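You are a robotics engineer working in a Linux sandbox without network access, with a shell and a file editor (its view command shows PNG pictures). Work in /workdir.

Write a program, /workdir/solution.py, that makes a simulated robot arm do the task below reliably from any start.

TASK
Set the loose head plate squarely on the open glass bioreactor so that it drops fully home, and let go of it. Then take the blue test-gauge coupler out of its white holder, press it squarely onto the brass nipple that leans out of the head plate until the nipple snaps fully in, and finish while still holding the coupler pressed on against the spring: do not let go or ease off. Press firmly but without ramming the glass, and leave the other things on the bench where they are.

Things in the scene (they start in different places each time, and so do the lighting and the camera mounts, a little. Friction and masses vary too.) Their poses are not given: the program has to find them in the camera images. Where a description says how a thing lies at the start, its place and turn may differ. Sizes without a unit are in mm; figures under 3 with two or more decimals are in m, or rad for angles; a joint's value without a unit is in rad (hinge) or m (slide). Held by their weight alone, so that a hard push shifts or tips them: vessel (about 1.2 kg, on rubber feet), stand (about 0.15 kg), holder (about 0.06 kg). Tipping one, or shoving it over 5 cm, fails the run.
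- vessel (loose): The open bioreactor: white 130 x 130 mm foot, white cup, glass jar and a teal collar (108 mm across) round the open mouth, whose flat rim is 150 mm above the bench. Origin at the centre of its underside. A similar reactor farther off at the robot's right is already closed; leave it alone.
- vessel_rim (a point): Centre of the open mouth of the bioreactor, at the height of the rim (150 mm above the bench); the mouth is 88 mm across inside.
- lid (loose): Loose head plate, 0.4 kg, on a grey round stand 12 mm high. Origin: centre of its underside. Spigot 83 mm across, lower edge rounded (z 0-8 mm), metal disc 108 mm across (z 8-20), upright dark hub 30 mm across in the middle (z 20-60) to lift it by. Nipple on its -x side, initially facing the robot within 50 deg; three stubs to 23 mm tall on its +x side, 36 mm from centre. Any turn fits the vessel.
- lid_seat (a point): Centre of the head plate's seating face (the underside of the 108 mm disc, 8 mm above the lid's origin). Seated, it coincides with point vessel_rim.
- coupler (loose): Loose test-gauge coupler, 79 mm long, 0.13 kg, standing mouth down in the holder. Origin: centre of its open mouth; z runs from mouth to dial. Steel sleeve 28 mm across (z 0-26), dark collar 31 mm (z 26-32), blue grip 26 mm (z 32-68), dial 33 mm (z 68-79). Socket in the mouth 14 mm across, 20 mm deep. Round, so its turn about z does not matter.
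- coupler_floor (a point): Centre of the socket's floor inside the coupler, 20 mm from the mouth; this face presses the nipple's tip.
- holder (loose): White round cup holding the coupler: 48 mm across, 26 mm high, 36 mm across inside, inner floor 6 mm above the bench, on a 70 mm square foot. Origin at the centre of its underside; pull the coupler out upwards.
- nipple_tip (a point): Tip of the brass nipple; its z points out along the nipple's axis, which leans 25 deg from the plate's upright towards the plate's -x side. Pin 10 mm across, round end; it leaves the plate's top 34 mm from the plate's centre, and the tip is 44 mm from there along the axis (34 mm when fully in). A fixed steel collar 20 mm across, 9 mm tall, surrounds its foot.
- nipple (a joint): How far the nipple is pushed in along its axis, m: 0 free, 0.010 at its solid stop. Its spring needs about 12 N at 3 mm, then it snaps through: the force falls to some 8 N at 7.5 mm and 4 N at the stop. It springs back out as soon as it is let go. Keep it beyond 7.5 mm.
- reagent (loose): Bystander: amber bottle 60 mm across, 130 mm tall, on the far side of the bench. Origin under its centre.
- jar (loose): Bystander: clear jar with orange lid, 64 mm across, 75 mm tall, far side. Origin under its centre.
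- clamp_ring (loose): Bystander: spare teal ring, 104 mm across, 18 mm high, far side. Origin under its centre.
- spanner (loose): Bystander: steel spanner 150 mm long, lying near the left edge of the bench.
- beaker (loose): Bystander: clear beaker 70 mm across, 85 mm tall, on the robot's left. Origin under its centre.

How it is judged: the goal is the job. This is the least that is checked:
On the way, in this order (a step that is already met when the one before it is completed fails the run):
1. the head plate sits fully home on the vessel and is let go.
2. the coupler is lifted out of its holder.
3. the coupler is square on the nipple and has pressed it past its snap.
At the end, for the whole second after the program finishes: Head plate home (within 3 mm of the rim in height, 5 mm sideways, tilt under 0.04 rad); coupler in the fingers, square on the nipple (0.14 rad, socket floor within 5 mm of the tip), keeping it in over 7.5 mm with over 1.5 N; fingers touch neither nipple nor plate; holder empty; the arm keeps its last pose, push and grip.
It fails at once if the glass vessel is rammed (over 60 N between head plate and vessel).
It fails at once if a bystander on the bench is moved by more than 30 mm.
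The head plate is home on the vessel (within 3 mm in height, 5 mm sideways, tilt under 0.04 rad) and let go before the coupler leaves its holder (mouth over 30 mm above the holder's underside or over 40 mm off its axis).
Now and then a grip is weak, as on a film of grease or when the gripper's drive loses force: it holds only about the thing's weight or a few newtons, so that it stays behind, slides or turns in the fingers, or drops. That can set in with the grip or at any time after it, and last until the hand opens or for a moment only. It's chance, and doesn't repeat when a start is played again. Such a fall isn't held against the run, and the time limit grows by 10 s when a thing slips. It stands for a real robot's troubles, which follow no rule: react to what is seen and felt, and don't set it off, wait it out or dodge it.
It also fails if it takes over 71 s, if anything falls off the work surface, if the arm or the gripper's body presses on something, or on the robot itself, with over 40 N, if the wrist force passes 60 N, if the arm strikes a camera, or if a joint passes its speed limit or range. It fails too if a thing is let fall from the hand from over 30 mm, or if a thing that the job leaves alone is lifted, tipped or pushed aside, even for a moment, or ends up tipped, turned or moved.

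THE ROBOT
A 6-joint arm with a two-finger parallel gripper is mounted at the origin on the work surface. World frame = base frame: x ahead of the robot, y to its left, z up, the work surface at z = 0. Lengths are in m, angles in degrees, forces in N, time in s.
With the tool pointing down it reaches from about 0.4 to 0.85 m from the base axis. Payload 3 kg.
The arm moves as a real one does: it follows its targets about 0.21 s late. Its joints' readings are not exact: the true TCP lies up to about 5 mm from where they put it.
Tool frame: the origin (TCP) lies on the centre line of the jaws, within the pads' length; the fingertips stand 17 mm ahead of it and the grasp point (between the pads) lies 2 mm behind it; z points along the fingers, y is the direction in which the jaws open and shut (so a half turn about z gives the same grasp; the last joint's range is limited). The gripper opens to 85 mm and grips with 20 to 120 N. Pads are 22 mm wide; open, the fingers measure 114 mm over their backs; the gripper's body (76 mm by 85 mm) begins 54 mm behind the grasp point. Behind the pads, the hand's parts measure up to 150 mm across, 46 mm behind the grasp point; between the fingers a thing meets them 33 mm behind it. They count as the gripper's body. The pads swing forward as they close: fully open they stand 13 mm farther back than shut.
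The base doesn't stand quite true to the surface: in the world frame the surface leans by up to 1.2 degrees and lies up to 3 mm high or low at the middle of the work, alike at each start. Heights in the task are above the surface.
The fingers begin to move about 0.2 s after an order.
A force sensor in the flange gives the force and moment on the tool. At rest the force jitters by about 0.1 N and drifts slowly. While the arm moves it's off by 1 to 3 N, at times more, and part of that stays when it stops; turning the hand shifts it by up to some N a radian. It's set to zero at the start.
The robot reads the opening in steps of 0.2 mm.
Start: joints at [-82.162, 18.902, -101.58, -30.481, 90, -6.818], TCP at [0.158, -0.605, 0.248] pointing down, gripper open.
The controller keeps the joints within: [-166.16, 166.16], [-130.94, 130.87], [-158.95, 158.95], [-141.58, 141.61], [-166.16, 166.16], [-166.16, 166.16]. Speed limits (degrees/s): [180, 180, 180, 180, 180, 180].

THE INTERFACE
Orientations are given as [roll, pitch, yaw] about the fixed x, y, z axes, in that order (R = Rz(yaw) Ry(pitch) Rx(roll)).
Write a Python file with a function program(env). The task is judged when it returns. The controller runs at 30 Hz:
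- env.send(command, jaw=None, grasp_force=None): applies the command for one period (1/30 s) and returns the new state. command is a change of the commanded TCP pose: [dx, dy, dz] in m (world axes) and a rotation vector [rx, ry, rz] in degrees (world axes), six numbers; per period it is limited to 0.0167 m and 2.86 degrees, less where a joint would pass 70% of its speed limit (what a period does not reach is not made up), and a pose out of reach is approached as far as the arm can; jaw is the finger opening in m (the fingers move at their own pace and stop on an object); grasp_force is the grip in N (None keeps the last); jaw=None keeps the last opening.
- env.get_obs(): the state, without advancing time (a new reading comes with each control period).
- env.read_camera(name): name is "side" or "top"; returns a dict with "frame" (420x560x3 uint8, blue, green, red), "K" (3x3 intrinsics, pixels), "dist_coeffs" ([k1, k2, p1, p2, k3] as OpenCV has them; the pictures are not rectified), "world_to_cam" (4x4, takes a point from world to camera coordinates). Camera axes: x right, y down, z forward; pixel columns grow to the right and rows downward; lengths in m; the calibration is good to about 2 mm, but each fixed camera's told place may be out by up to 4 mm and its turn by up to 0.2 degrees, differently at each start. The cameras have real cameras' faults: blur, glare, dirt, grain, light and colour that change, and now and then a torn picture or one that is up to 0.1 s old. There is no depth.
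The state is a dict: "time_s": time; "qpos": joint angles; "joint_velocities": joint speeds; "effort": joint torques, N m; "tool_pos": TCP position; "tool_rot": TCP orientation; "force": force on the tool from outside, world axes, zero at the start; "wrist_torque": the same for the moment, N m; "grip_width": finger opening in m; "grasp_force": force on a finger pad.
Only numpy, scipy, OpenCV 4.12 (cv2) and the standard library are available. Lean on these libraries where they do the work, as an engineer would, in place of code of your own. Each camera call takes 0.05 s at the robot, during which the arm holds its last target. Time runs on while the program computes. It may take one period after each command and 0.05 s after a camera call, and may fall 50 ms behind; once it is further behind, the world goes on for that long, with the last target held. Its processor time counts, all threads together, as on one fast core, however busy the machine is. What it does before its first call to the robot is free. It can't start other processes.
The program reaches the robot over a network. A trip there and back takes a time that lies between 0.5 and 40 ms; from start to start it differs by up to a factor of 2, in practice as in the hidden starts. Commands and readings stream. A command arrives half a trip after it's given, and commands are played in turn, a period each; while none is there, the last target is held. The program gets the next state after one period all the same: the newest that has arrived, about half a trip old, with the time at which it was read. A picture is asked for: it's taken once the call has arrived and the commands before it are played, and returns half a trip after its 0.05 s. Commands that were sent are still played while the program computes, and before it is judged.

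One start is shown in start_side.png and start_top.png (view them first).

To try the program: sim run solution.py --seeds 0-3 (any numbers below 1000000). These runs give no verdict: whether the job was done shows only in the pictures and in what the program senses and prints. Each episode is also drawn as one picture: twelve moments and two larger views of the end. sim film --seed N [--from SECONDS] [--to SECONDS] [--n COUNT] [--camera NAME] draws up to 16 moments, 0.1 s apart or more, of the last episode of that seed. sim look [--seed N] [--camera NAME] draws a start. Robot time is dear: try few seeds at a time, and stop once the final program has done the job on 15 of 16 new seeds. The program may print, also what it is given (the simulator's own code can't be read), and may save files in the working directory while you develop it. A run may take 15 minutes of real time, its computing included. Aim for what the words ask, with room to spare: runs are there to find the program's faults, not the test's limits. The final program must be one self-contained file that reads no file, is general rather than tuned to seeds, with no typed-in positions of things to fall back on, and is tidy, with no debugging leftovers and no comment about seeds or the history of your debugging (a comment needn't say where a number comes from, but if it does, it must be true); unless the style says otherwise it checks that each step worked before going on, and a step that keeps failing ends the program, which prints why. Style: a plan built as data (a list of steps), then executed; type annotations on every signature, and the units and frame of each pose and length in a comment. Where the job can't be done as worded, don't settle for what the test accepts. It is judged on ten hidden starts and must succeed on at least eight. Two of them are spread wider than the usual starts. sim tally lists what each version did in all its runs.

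View /workdir/start_side.png

View /workdir/start_top.png

```bash
cd /workdir; ls -la; sim --help; sim run --help; sim look --help; sim film --help; nproc; python3 -c "import cv2,scipy,sys;print(cv2.__version__,scipy.__version__,sys.version)"
```

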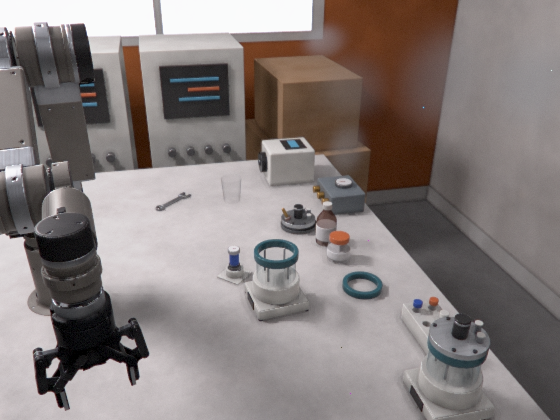

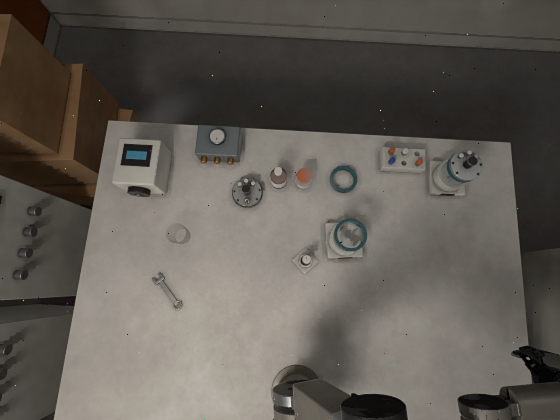

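```text
total 560
drwxr-xr-x  3 agent agent   4096 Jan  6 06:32 .
drwxr-xr-x 23 root  root    4096 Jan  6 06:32 ..
drwxr-xr-x  2 agent agent   4096 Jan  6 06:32 pics
-rw-r--r--  1 agent agent 321314 Jan  1  1970 start_side.png
-rw-r--r--  1 agent agent 236905 Jan  1  1970 start_top.png
usage: sim [-h] {run,look,film,tally} ...

positional arguments:
  {run,look,film,tally}

options:
  -h, --help            show this help message and exit
usage: sim run [-h] [--seeds SEEDS] [--film] program

positional arguments:
  program

options:
  -h, --help     show this help message and exit
  --seeds SEEDS
  --film
usage: sim look [-h] [--seed SEED] [--camera CAMERA]

options:
  -h, --help       show this help message and exit
  --seed SEED
  --camera CAMERA
usage: sim film [-h] [--seed SEED] [--from START] [--to STOP] [--n N]
                [--camera CAMERA]

options:
  -h, --help       show this help message and exit
  --seed SEED
  --from START
  --to STOP
  --n N
  --camera CAMERA
4
4.12.0 1.16.1 3.13.15 (main, Aug  5 2026, 12:25:43) [GCC 15.3.0]
```

```bash
cd /workdir; mkdir -p dev data; cat > dev/cap.py <<'E'
import numpy as np, pickle, time, os
def program(env):
    o=env.get_obs()
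    d={'obs':o,'side':[], 'top':[]}
    for i in range(8):
        for c in ('side','top'):
            d[c].append(env.read_camera(c))
    n=len([f for f in os.listdir('/workdir/data') if f.startswith('cap')])
    key=int(abs(d['top'][0]['world_to_cam'][0,3])*1e6)
    pickle.dump(d,open(f'/workdir/data/cap_{key}.pkl','wb'))
    print(key, env.get_obs())
    np.set_printoptions(precision=4,suppress=True)
    for c in ('side','top'):
        r=d[c][0]; print(c,r['K'],r['dist_coeffs'],np.linalg.inv(r['world_to_cam']))
E
time sim run dev/cap.py --seeds 0-3; ls data pics
```

```text
seed 0: ran (2.33 s)
  peaks (forces smoothed over 0.04 s; joint_speed as a share of its limit): {'wrist_N': 0.02, 'joint_speed': 0.0}
  printed:
    59847 {'time_s': 1.0167, 'qpos': array([ -82.1520744 ,   18.93077855, -101.60102498,  -30.46238374,
             90.00141332,   -6.81789611]), 'joint_velocities': array([ 0.03958314, -0.06422424, -0.07994723,  0.02054133,  0.06156376,
            0.06133809]), 'effort': array([-4.24063255e+00, -5.51181195e+01,  2.29405492e+01, -5.59415850e+00,
           -1.55110642e-03, -7.38679541e-02]), 'tool_pos': array([ 0.15820709, -0.60442047,  0.24772038]), 'tool_rot': array([-1.79990356e+02,  6.87611037e-02, -7.53341734e+01]), 'force': array([-0.18823763, -0.25707559, -0.2063158 ]), 'wrist_torque': array([ 0.00120873, -0.00133424,  0.00021606]), 'grasp_force': 0.0, 'grip_width': 0.085337}
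    side [[529.8125   0.     276.0875]
     [  0.     529.8125 217.1125]
     [  0.       0.       1.    ]] [0.0188 0.     0.     0.     0.    ] [[ 0.9727 -0.0902  0.2136  0.2825]
     [-0.2311 -0.4519  0.8616 -1.1957]
     [ 0.0188 -0.8875 -0.4605  0.7784]
     [ 0.      0.      0.      1.    ]]
    top [[334.1625   0.     284.925 ]
     [  0.     334.1625 211.5125]
     [  0.       0.       1.    ]] [0. 0. 0. 0. 0.] [[-0.0058 -0.9782  0.2078  0.3521]
     [-1.      0.0068  0.0038  0.0516]
     [-0.0051 -0.2078 -0.9782  1.2248]
     [ 0.      0.      0.      1.    ]]
seed 1: ran (2.32 s)
  peaks (forces smoothed over 0.04 s; joint_speed as a share of its limit): {'wrist_N': 0.02, 'joint_speed': 0.0}
  printed:
    92520 {'time_s': 1.0083, 'qpos': array([ -82.15056079,   18.92909138, -101.60090473,  -30.46241923,
             90.00086483,   -6.81810089]), 'joint_velocities': array([-0.00040551, -0.03683877, -0.00787684,  0.02761335,  0.01754996,
           -0.01873772]), 'effort': array([-4.18673277e+00, -5.51618858e+01,  2.30174209e+01, -5.55724810e+00,
           -5.52197736e-04,  1.23832990e-02]), 'tool_pos': array([ 0.1582213 , -0.60441828,  0.24773984]), 'tool_rot': array([-1.79991119e+02,  6.69963066e-02, -7.53324552e+01]), 'force': array([-0.08805464, -0.07558179, -0.00366234]), 'wrist_torque': array([0.00085692, 0.00090104, 0.00254582]), 'grasp_force': 0.0, 'grip_width': 0.085337}
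    side [[529.8125   0.     276.0875]
     [  0.     529.8125 217.1125]
     [  0.       0.       1.    ]] [0.0188 0.     0.     0.     0.    ] [[ 0.969  -0.1284  0.211   0.2814]
     [-0.2466 -0.4529  0.8568 -1.181 ]
     [-0.0145 -0.8823 -0.4706  0.7938]
     [ 0.      0.      0.      1.    ]]
    top [[334.1625   0.     284.925 ]
     [  0.     334.1625 211.5125]
     [  0.       0.       1.    ]] [0. 0. 0. 0. 0.] [[-0.0416 -0.9758  0.2146  0.3359]
     [-0.999   0.0436  0.0049  0.0609]
     [-0.0142 -0.2142 -0.9767  1.248 ]
     [ 0.      0.      0.      1.    ]]
seed 2: ran (2.43 s)
  peaks (forces smoothed over 0.04 s; joint_speed as a share of its limit): {'wrist_N': 0.02, 'joint_speed': 0.0}
  printed:
    46737 {'time_s': 1.1167, 'qpos': array([ -82.15112569,   18.9292063 , -101.60183469,  -30.46265582,
             90.00072755,   -6.81908038]), 'joint_velocities': array([-0.09153822, -0.03149287, -0.02848489, -0.01939967,  0.08133631,
           -0.04212205]), 'effort': array([-4.23129711e+00, -5.51637829e+01,  2.29906097e+01, -5.63794175e+00,
           -4.46918945e-03,  1.10637270e-02]), 'tool_pos': array([ 0.15821413, -0.60441476,  0.24773139]), 'tool_rot': array([-1.79991158e+02,  6.78150179e-02, -7.53320405e+01]), 'force': array([ 0.28773087, -0.11875079,  0.07822374]), 'wrist_torque': array([-4.22292991e-03, -6.02161538e-06,  8.03582340e-03]), 'grasp_force': 0.0, 'grip_width': 0.085337}
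    side [[529.8125   0.     276.0875]
     [  0.     529.8125 217.1125]
     [  0.       0.       1.    ]] [0.0188 0.     0.     0.     0.    ] [[ 0.9691 -0.1032  0.2241  0.2777]
     [-0.2459 -0.4751  0.8449 -1.1793]
     [ 0.0193 -0.8739 -0.4858  0.8156]
     [ 0.      0.      0.      1.    ]]
    top [[334.1625   0.     284.925 ]
     [  0.     334.1625 211.5125]
     [  0.       0.       1.    ]] [0. 0. 0. 0. 0.] [[ 0.012  -0.9777  0.2095  0.3454]
     [-0.9997 -0.0163 -0.0189  0.0783]
     [ 0.0219 -0.2092 -0.9776  1.2529]
     [ 0.      0.      0.      1.    ]]
seed 3: ran (2.33 s)
  peaks (forces smoothed over 0.04 s; joint_speed as a share of its limit): {'wrist_N': 0.02, 'joint_speed': 0.0}
  printed:
    71406 {'time_s': 1.0167, 'qpos': array([ -82.15124168,   18.92988679, -101.60237206,  -30.46338329,
             90.00086909,   -6.81793769]), 'joint_velocities': array([-0.09226077,  0.0368528 ,  0.08360869,  0.03446209,  0.05309597,
            0.01307051]), 'effort': array([-4.21626683e+00, -5.52162804e+01,  2.29973778e+01, -5.59667814e+00,
            7.81938877e-04, -7.52670985e-02]), 'tool_pos': array([ 0.15821327, -0.60441389,  0.24772225]), 'tool_rot': array([-1.79990960e+02,  6.82853203e-02, -7.53332991e+01]), 'force': array([-0.07603356,  0.06767495, -0.03443492]), 'wrist_torque': array([-0.00459165, -0.00378145,  0.00126744]), 'grasp_force': 0.0, 'grip_width': 0.085337}
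    side [[529.8125   0.     276.0875]
     [  0.     529.8125 217.1125]
     [  0.       0.       1.    ]] [0.0188 0.     0.     0.     0.    ] [[ 0.9706 -0.0951  0.2213  0.262 ]
     [-0.2401 -0.4532  0.8584 -1.1738]
     [ 0.0187 -0.8863 -0.4627  0.7781]
     [ 0.      0.      0.      1.    ]]
    top [[334.1625   0.     284.925 ]
     [  0.     334.1625 211.5125]
     [  0.       0.       1.    ]] [0. 0. 0. 0. 0.] [[ 0.0231 -0.9831  0.1813  0.3597]
     [-0.9996 -0.0202  0.018   0.0622]
     [-0.014  -0.1817 -0.9833  1.252 ]
     [ 0.      0.      0.      1.    ]]
4 run
data:
cap_46737.pkl
cap_59847.pkl
cap_71406.pkl
cap_92520.pkl

pics:

real	0m9.470s
user	0m0.025s
sys	0m0.008s
```

```bash
cd /workdir; cat > dev/cap.py <<'E'
import numpy as np, pickle
def program(env):
    d={'side':[], 'top':[]}
    for i in range(6):
        for c in ('side','top'):
            d[c].append(env.read_camera(c))
    key=int(abs(d['top'][0]['world_to_cam'][0,3])*1e6)
    pickle.dump(d,open(f'/workdir/data/cap_{key}.pkl','wb'))
    print('KEY',key)
E
sim run dev/cap.py --seeds 4-15 > /tmp/o; python3 - <<'E'
import re,os
t=open('/tmp/o').read()
m=list(zip(re.findall(r'seed (\d+)',t),re.findall(r'KEY (\d+)',t)))+[(0,59847),(1,92520),(2,46737),(3,71406)]
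for s,k in m: os.rename(f'data/cap_{k}.pkl',f'data/s{s}.pkl')
E
cat > dev/view.py <<'E'
import pickle,cv2,numpy as np,sys
for cam,(x0,y0,x1,y1) in (('top',(170,130,410,310)),('side',(170,170,410,350))):
    T=[]
    for s in range(16):
        d=pickle.load(open(f'data/s{s}.pkl','rb'))
        im=np.median([r['frame'] for r in d[cam]],0).astype(np.uint8)
        T.append(cv2.resize(im[y0:y1,x0:x1],None,fx=2,fy=2,interpolation=cv2.INTER_CUBIC))
    cv2.imwrite(f'/tmp/{cam}.png',np.vstack([np.hstack(T[i*4:i*4+4]) for i in range(4)]))
E
python3 dev/view.py; ls pics
```

View /tmp/top.png

View /tmp/side.png

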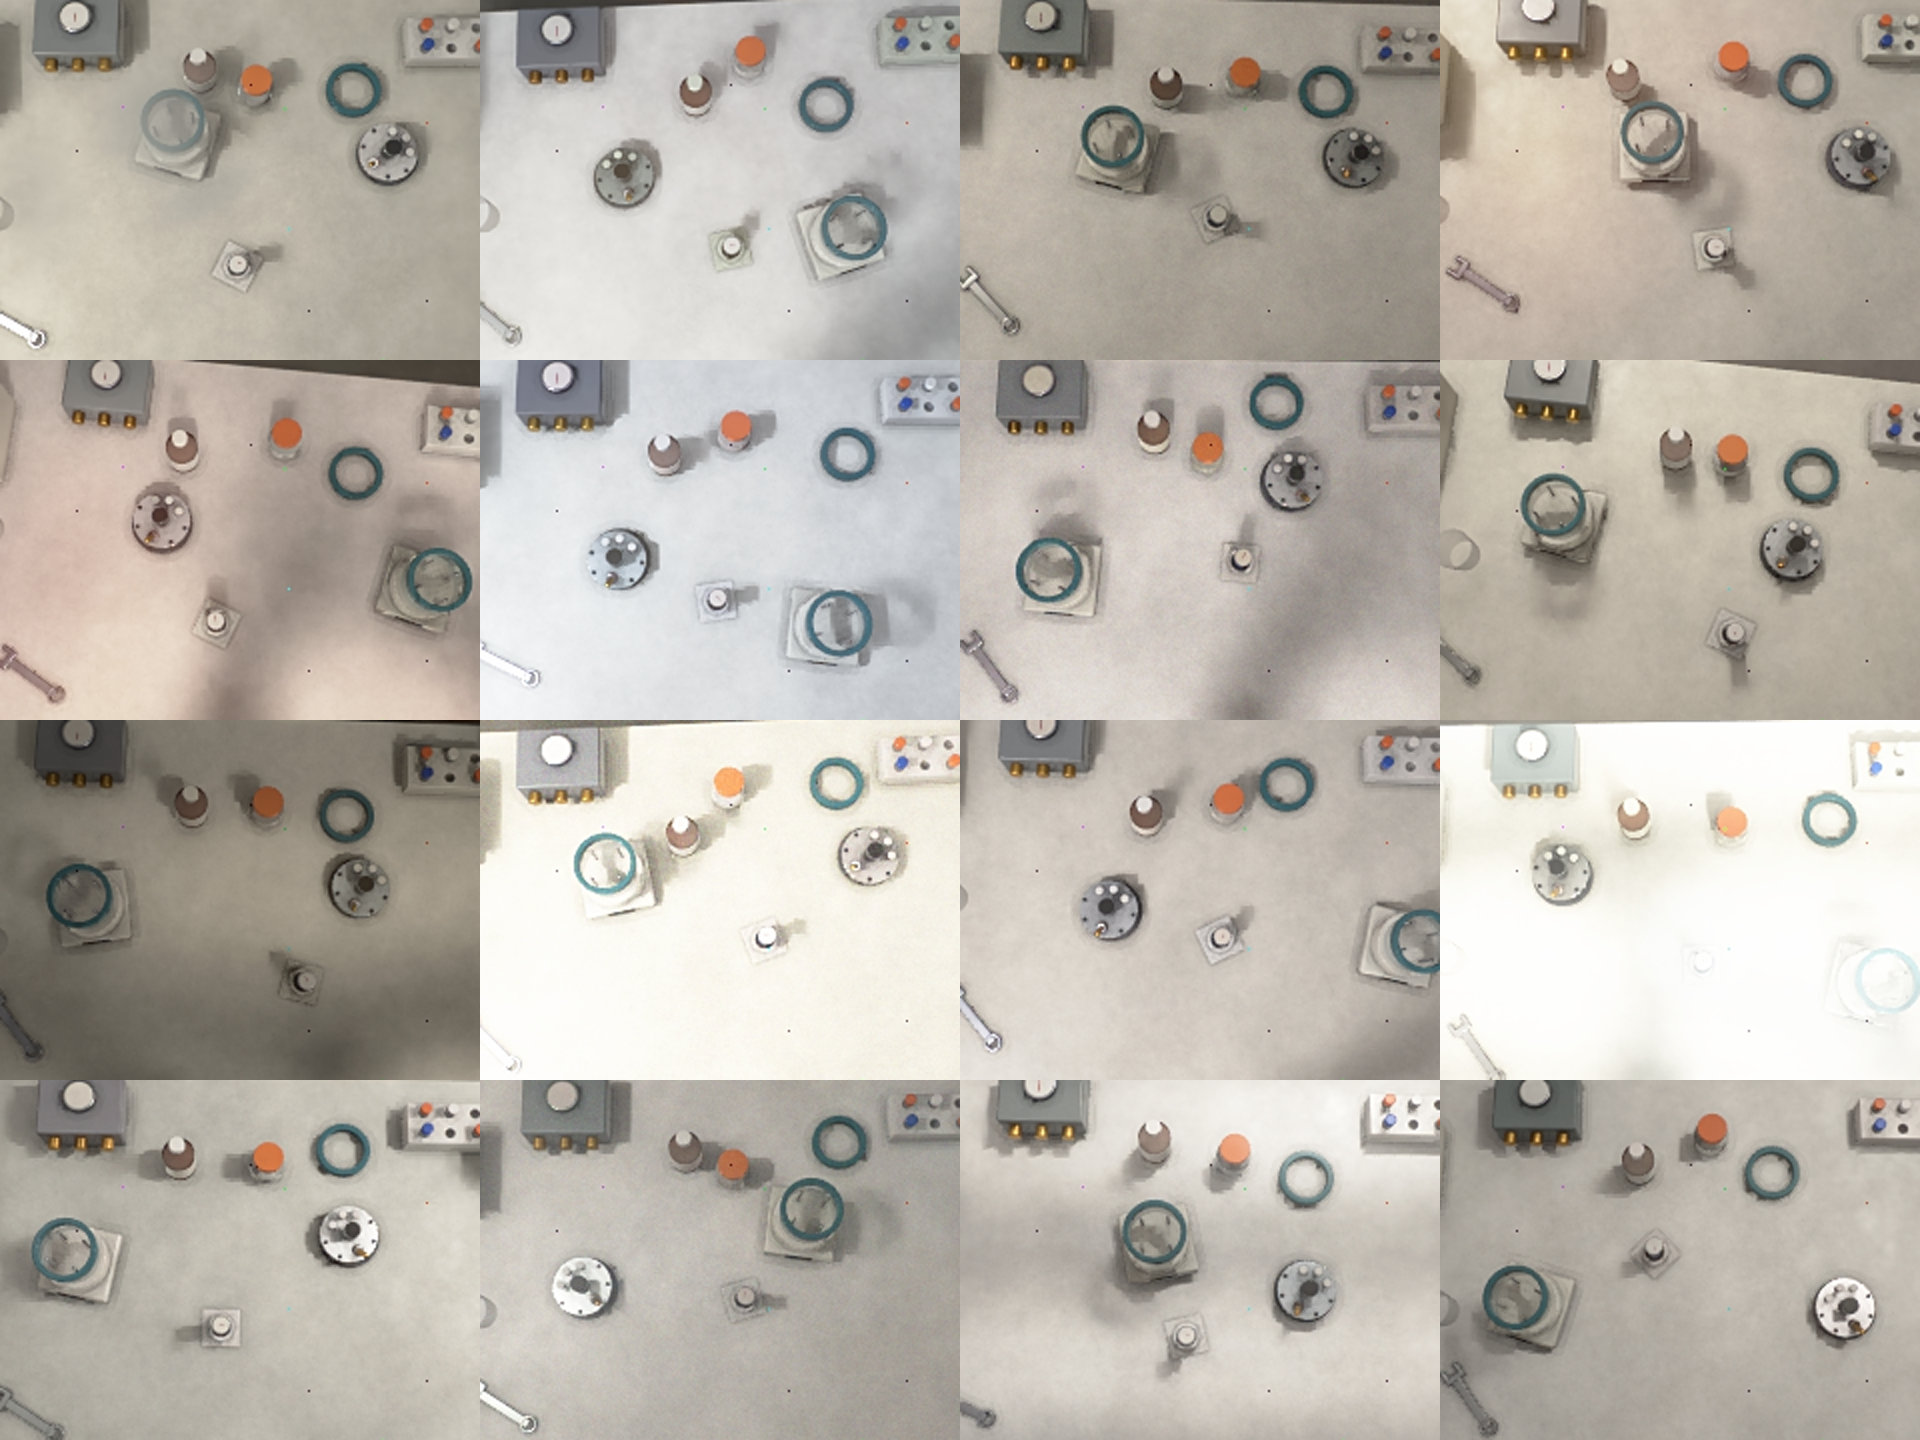

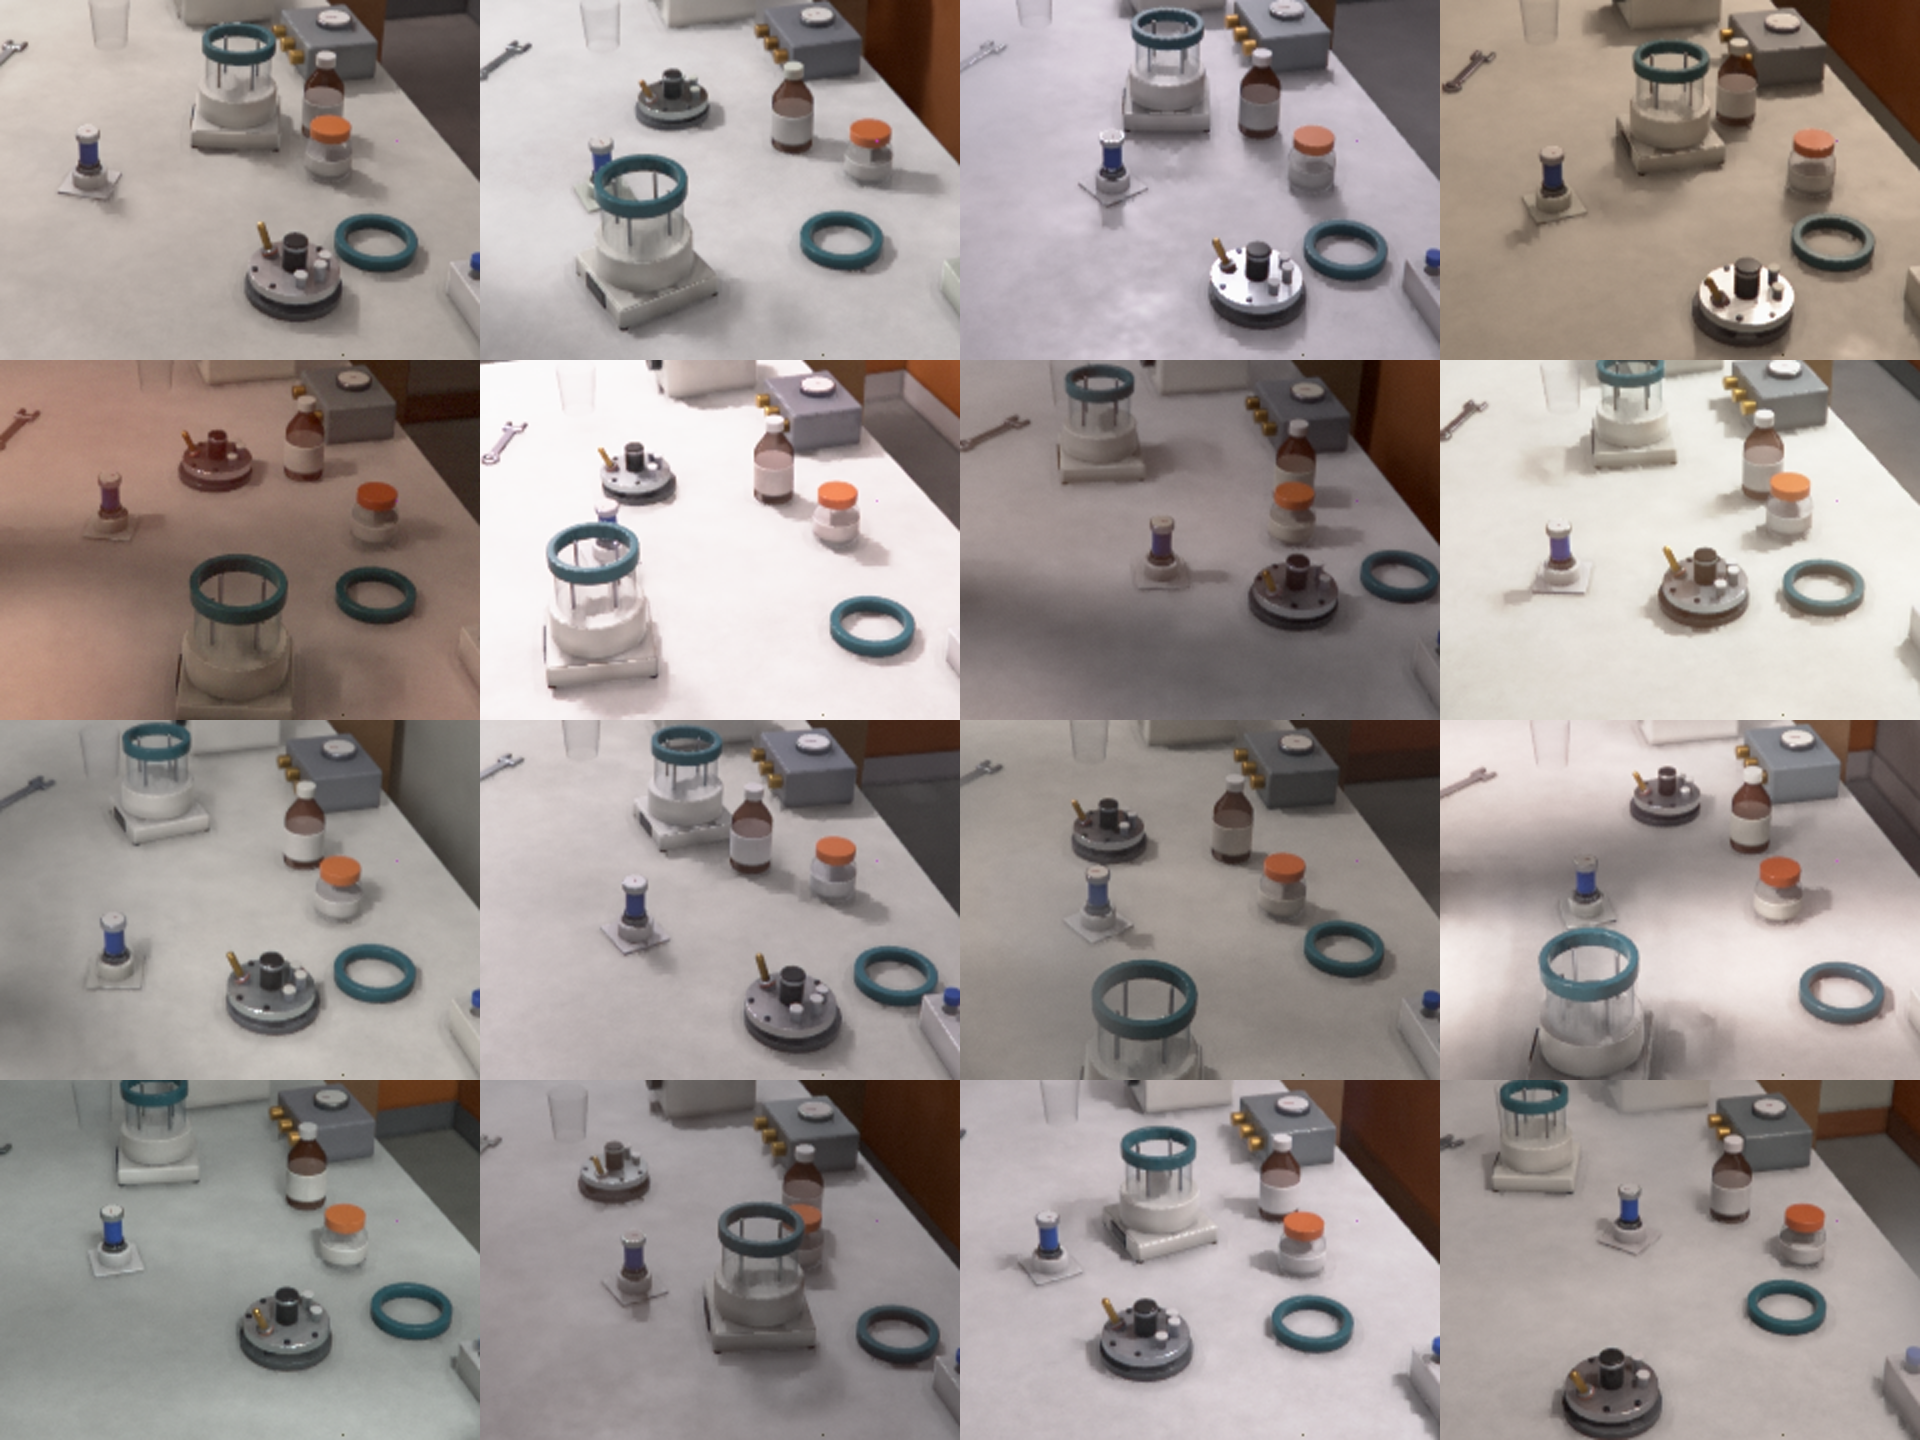

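```bash
cd /workdir; cat > dev/z.py <<'E'
import pickle,cv2,numpy as np
def im(s,c): 
    d=pickle.load(open(f'data/s{s}.pkl','rb')); return np.mean([r['frame'] for r in d[c]],0).astype(np.uint8)
def crop(s,c,X,Y,r=32):
    x0,y0=(170,130) if c=='top' else (170,170)
    x=int(x0+(X%480)/2); y=int(y0+(Y%360)/2)
    return cv2.resize(im(s,c)[y-r:y+r,x-r:x+r],(480,480),interpolation=cv2.INTER_CUBIC)
rows=[[crop(0,'side',293,270),crop(8,'side',272,990),crop(0,'side',90,160),crop(1,'side',640,210,40)],
[crop(0,'top',388,152,24),crop(5,'top',618,558,24),crop(0,'top',238,265,24),crop(1,'top',850,230,30)],
[crop(11,'top',1562,872,24),crop(11,'top',1702,962,24),crop(5,'side',600,540),crop(4,'side',215,460)]]
cv2.imwrite('/tmp/z.png',np.vstack([np.hstack(r) for r in rows]))
for s in range(16):
    d=pickle.load(open(f'data/s{s}.pkl','rb'))
    print(s,[[round(float(r['frame'].mean())) for r in d[c]] for c in ('top','side')],[ round(float(np.std(d[c][0]['frame'].astype(float)-d[c][1]['frame'])),1) for c in ('top','side')])
E
python3 dev/z.py
```

View /tmp/z.png

```text
0 [[107, 119, 119, 119, 129, 119, 115, 119], [113, 113, 113, 113, 113, 113, 113, 113]] [4.5, 2.4]
1 [[128, 133, 128, 128, 128, 128, 128, 128], [120, 120, 120, 120, 120, 120, 121, 121]] [2.0, 2.7]
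2 [[103, 102, 101, 101, 101, 102, 101, 102], [113, 113, 113, 113, 113, 113, 113, 113]] [5.4, 2.4]
3 [[110, 110, 79, 110, 118, 100, 110, 117], [89, 89, 89, 89, 89, 89, 89, 89]] [1.9, 2.9]
4 [[131, 110, 124, 113, 153, 125], [86, 86, 85, 85, 86, 86]] [8.2, 5.0]
5 [[141, 130, 141, 158, 141, 141], [153, 153, 153, 153, 153, 153]] [3.9, 2.8]
6 [[123, 134, 123, 123, 123, 134], [99, 99, 98, 97, 96, 96]] [8.7, 3.7]
7 [[120, 113, 113, 113, 113, 117], [135, 136, 136, 136, 136, 136]] [2.5, 2.6]
8 [[89, 89, 99, 93, 89, 89], [128, 128, 128, 128, 128, 128]] [5.8, 2.2]
9 [[173, 200, 173, 173, 173, 170], [120, 120, 120, 120, 120, 120]] [18.9, 2.3]
10 [[127, 127, 150, 127, 127, 127], [91, 92, 92, 92, 91, 91]] [1.8, 3.9]
11 [[209, 201, 212, 220, 200, 212], [141, 143, 139, 141, 143, 145]] [16.2, 9.9]
12 [[129, 129, 114, 125, 121, 128], [101, 101, 100, 99, 98, 98]] [1.9, 4.9]
13 [[106, 119, 122, 107, 107, 108], [81, 81, 81, 81, 81, 81]] [8.7, 2.8]
14 [[125, 143, 124, 125, 114, 124], [125, 125, 125, 125, 125, 126]] [10.0, 2.7]
15 [[97, 116, 113, 108, 99, 116], [105, 105, 105, 105, 105, 105]] [7.3, 2.6]
```

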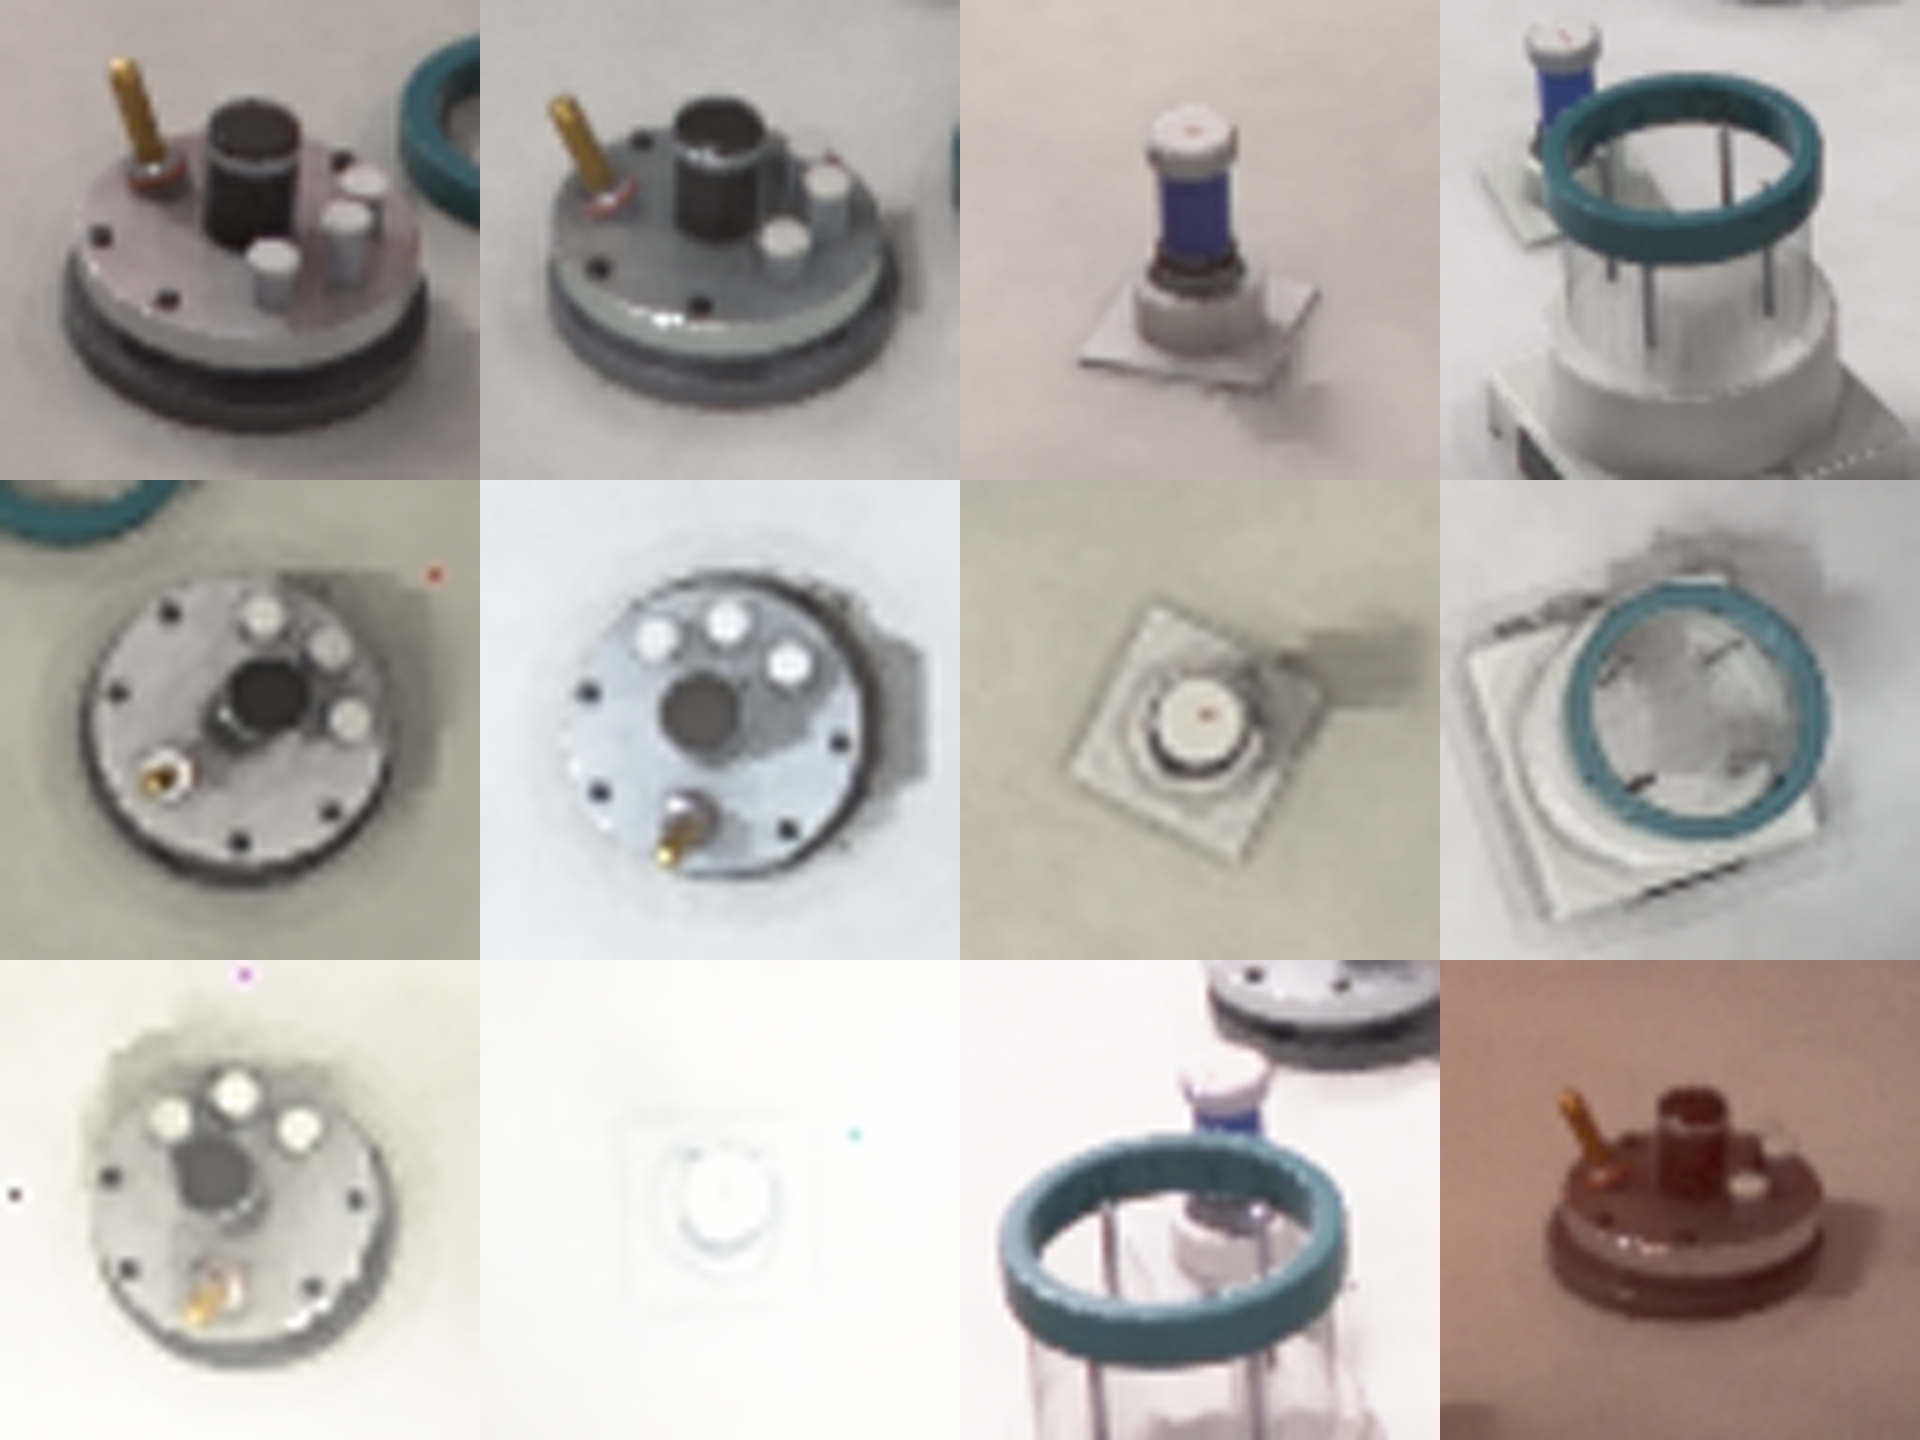

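```bash
cd /workdir; cat > dev/vis.py <<'E'
from __future__ import annotations
from dataclasses import dataclass, replace
import cv2, numpy as np
from scipy.spatial.transform import Rotation
cv2.setNumThreads(1)
Vec=np.ndarray
X,Y,Z=np.eye(3)
def unit(v): return v/np.linalg.norm(v)
def turn(axis,deg): return Rotation.from_rotvec(np.asarray(axis)*deg,degrees=True).as_matrix()
@dataclass(frozen=True)
class Pose:
    p: Vec
    R: Vec
    def at(self,q): return np.asarray(q)@self.R.T+self.p

class View:
    def __init__(self,shots):
        s=shots[0]
        self.K,self.dist=np.array(s['K'],float),np.array(s['dist_coeffs'],float)
        T=np.array(s['world_to_cam'],float)
        self.R,self.t=T[:3,:3],T[:3,3]
        self.eye=-self.R.T@self.t
        fr=[cv2.undistort(x['frame'],self.K,self.dist) if 0 else x['frame'] for x in shots]
        self.image=np.median(np.array(fr,np.float32),0)
    def project(self,P):
        c=P@self.R.T+self.t
        n=c[...,:2]/c[...,2:]
        n=n*(1+self.dist[0]*(n*n).sum(-1,keepdims=True))
        return n*self.K[[0,1],[0,1]]+self.K[:2,2]
    def plane(self,img,xs,ys,z):
        P=np.stack(np.broadcast_arrays(xs[:,None],ys[None,:],z),-1)
        return cv2.remap(img,self.project(P).astype(np.float32),None,cv2.INTER_LINEAR,borderMode=cv2.BORDER_REPLICATE)
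E
cat > dev/t1.py <<'E'
import sys; sys.path.insert(0,'dev')
from vis import *
import pickle
def load(s):
    d=pickle.load(open(f'data/s{s}.pkl','rb')); return View(d['top']),View(d['side'])
def back(v,uv,z):
    d=v.R.T@np.linalg.inv(v.K)@np.array([*uv,1]); return v.eye+d*(z-v.eye[2])/d[2]
L={0:(388,152),1:(624,175),5:(618,558),6:(1290,480),7:(1791,549),10:(1108,907),14:(1305,1290),4:(162,518)}
T=[]
for s,(a,b) in L.items():
    t,sd=load(s)
    p=back(t,(170+(a%480)/2-.25,130+(b%360)/2-.25),.032); print(s,p)
    g=np.linspace(.07,-.07,480)
    im=t.plane(t.image,p[0]+g,p[1]+g,.032).astype(np.uint8)
    for r in (36,46,54): cv2.circle(im,(240,240),int(r/140*480),(0,255,0),1)
    T.append(im)
cv2.imwrite('/tmp/z.png',np.vstack([np.hstack(T[:4]),np.hstack(T[4:])]))
t,sd=load(0)
print(back(t,(465,165),.16),back(t,(391,160),.03),back(t,(217,137),.05),back(t,(177,235),.08))
E
python3 dev/t1.py
```

View /tmp/z.png

```text
0 [ 0.62508169 -0.23233332  0.032     ]
1 [0.58849573 0.22839003 0.032     ]
5 [0.53446733 0.22730474 0.032     ]
6 [ 0.69355627 -0.12842252  0.032     ]
7 [ 0.58203784 -0.141321    0.032     ]
10 [0.53401667 0.20545172 0.032     ]
14 [ 0.50087185 -0.15171534  0.032     ]
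4 [0.60861825 0.20772062 0.032     ]
[ 0.73332184 -0.54802904  0.16      ] [ 0.80185608 -0.34519298  0.03      ] [0.89119688 0.31095236 0.05      ] [0.51491729 0.42949911 0.08      ]
```

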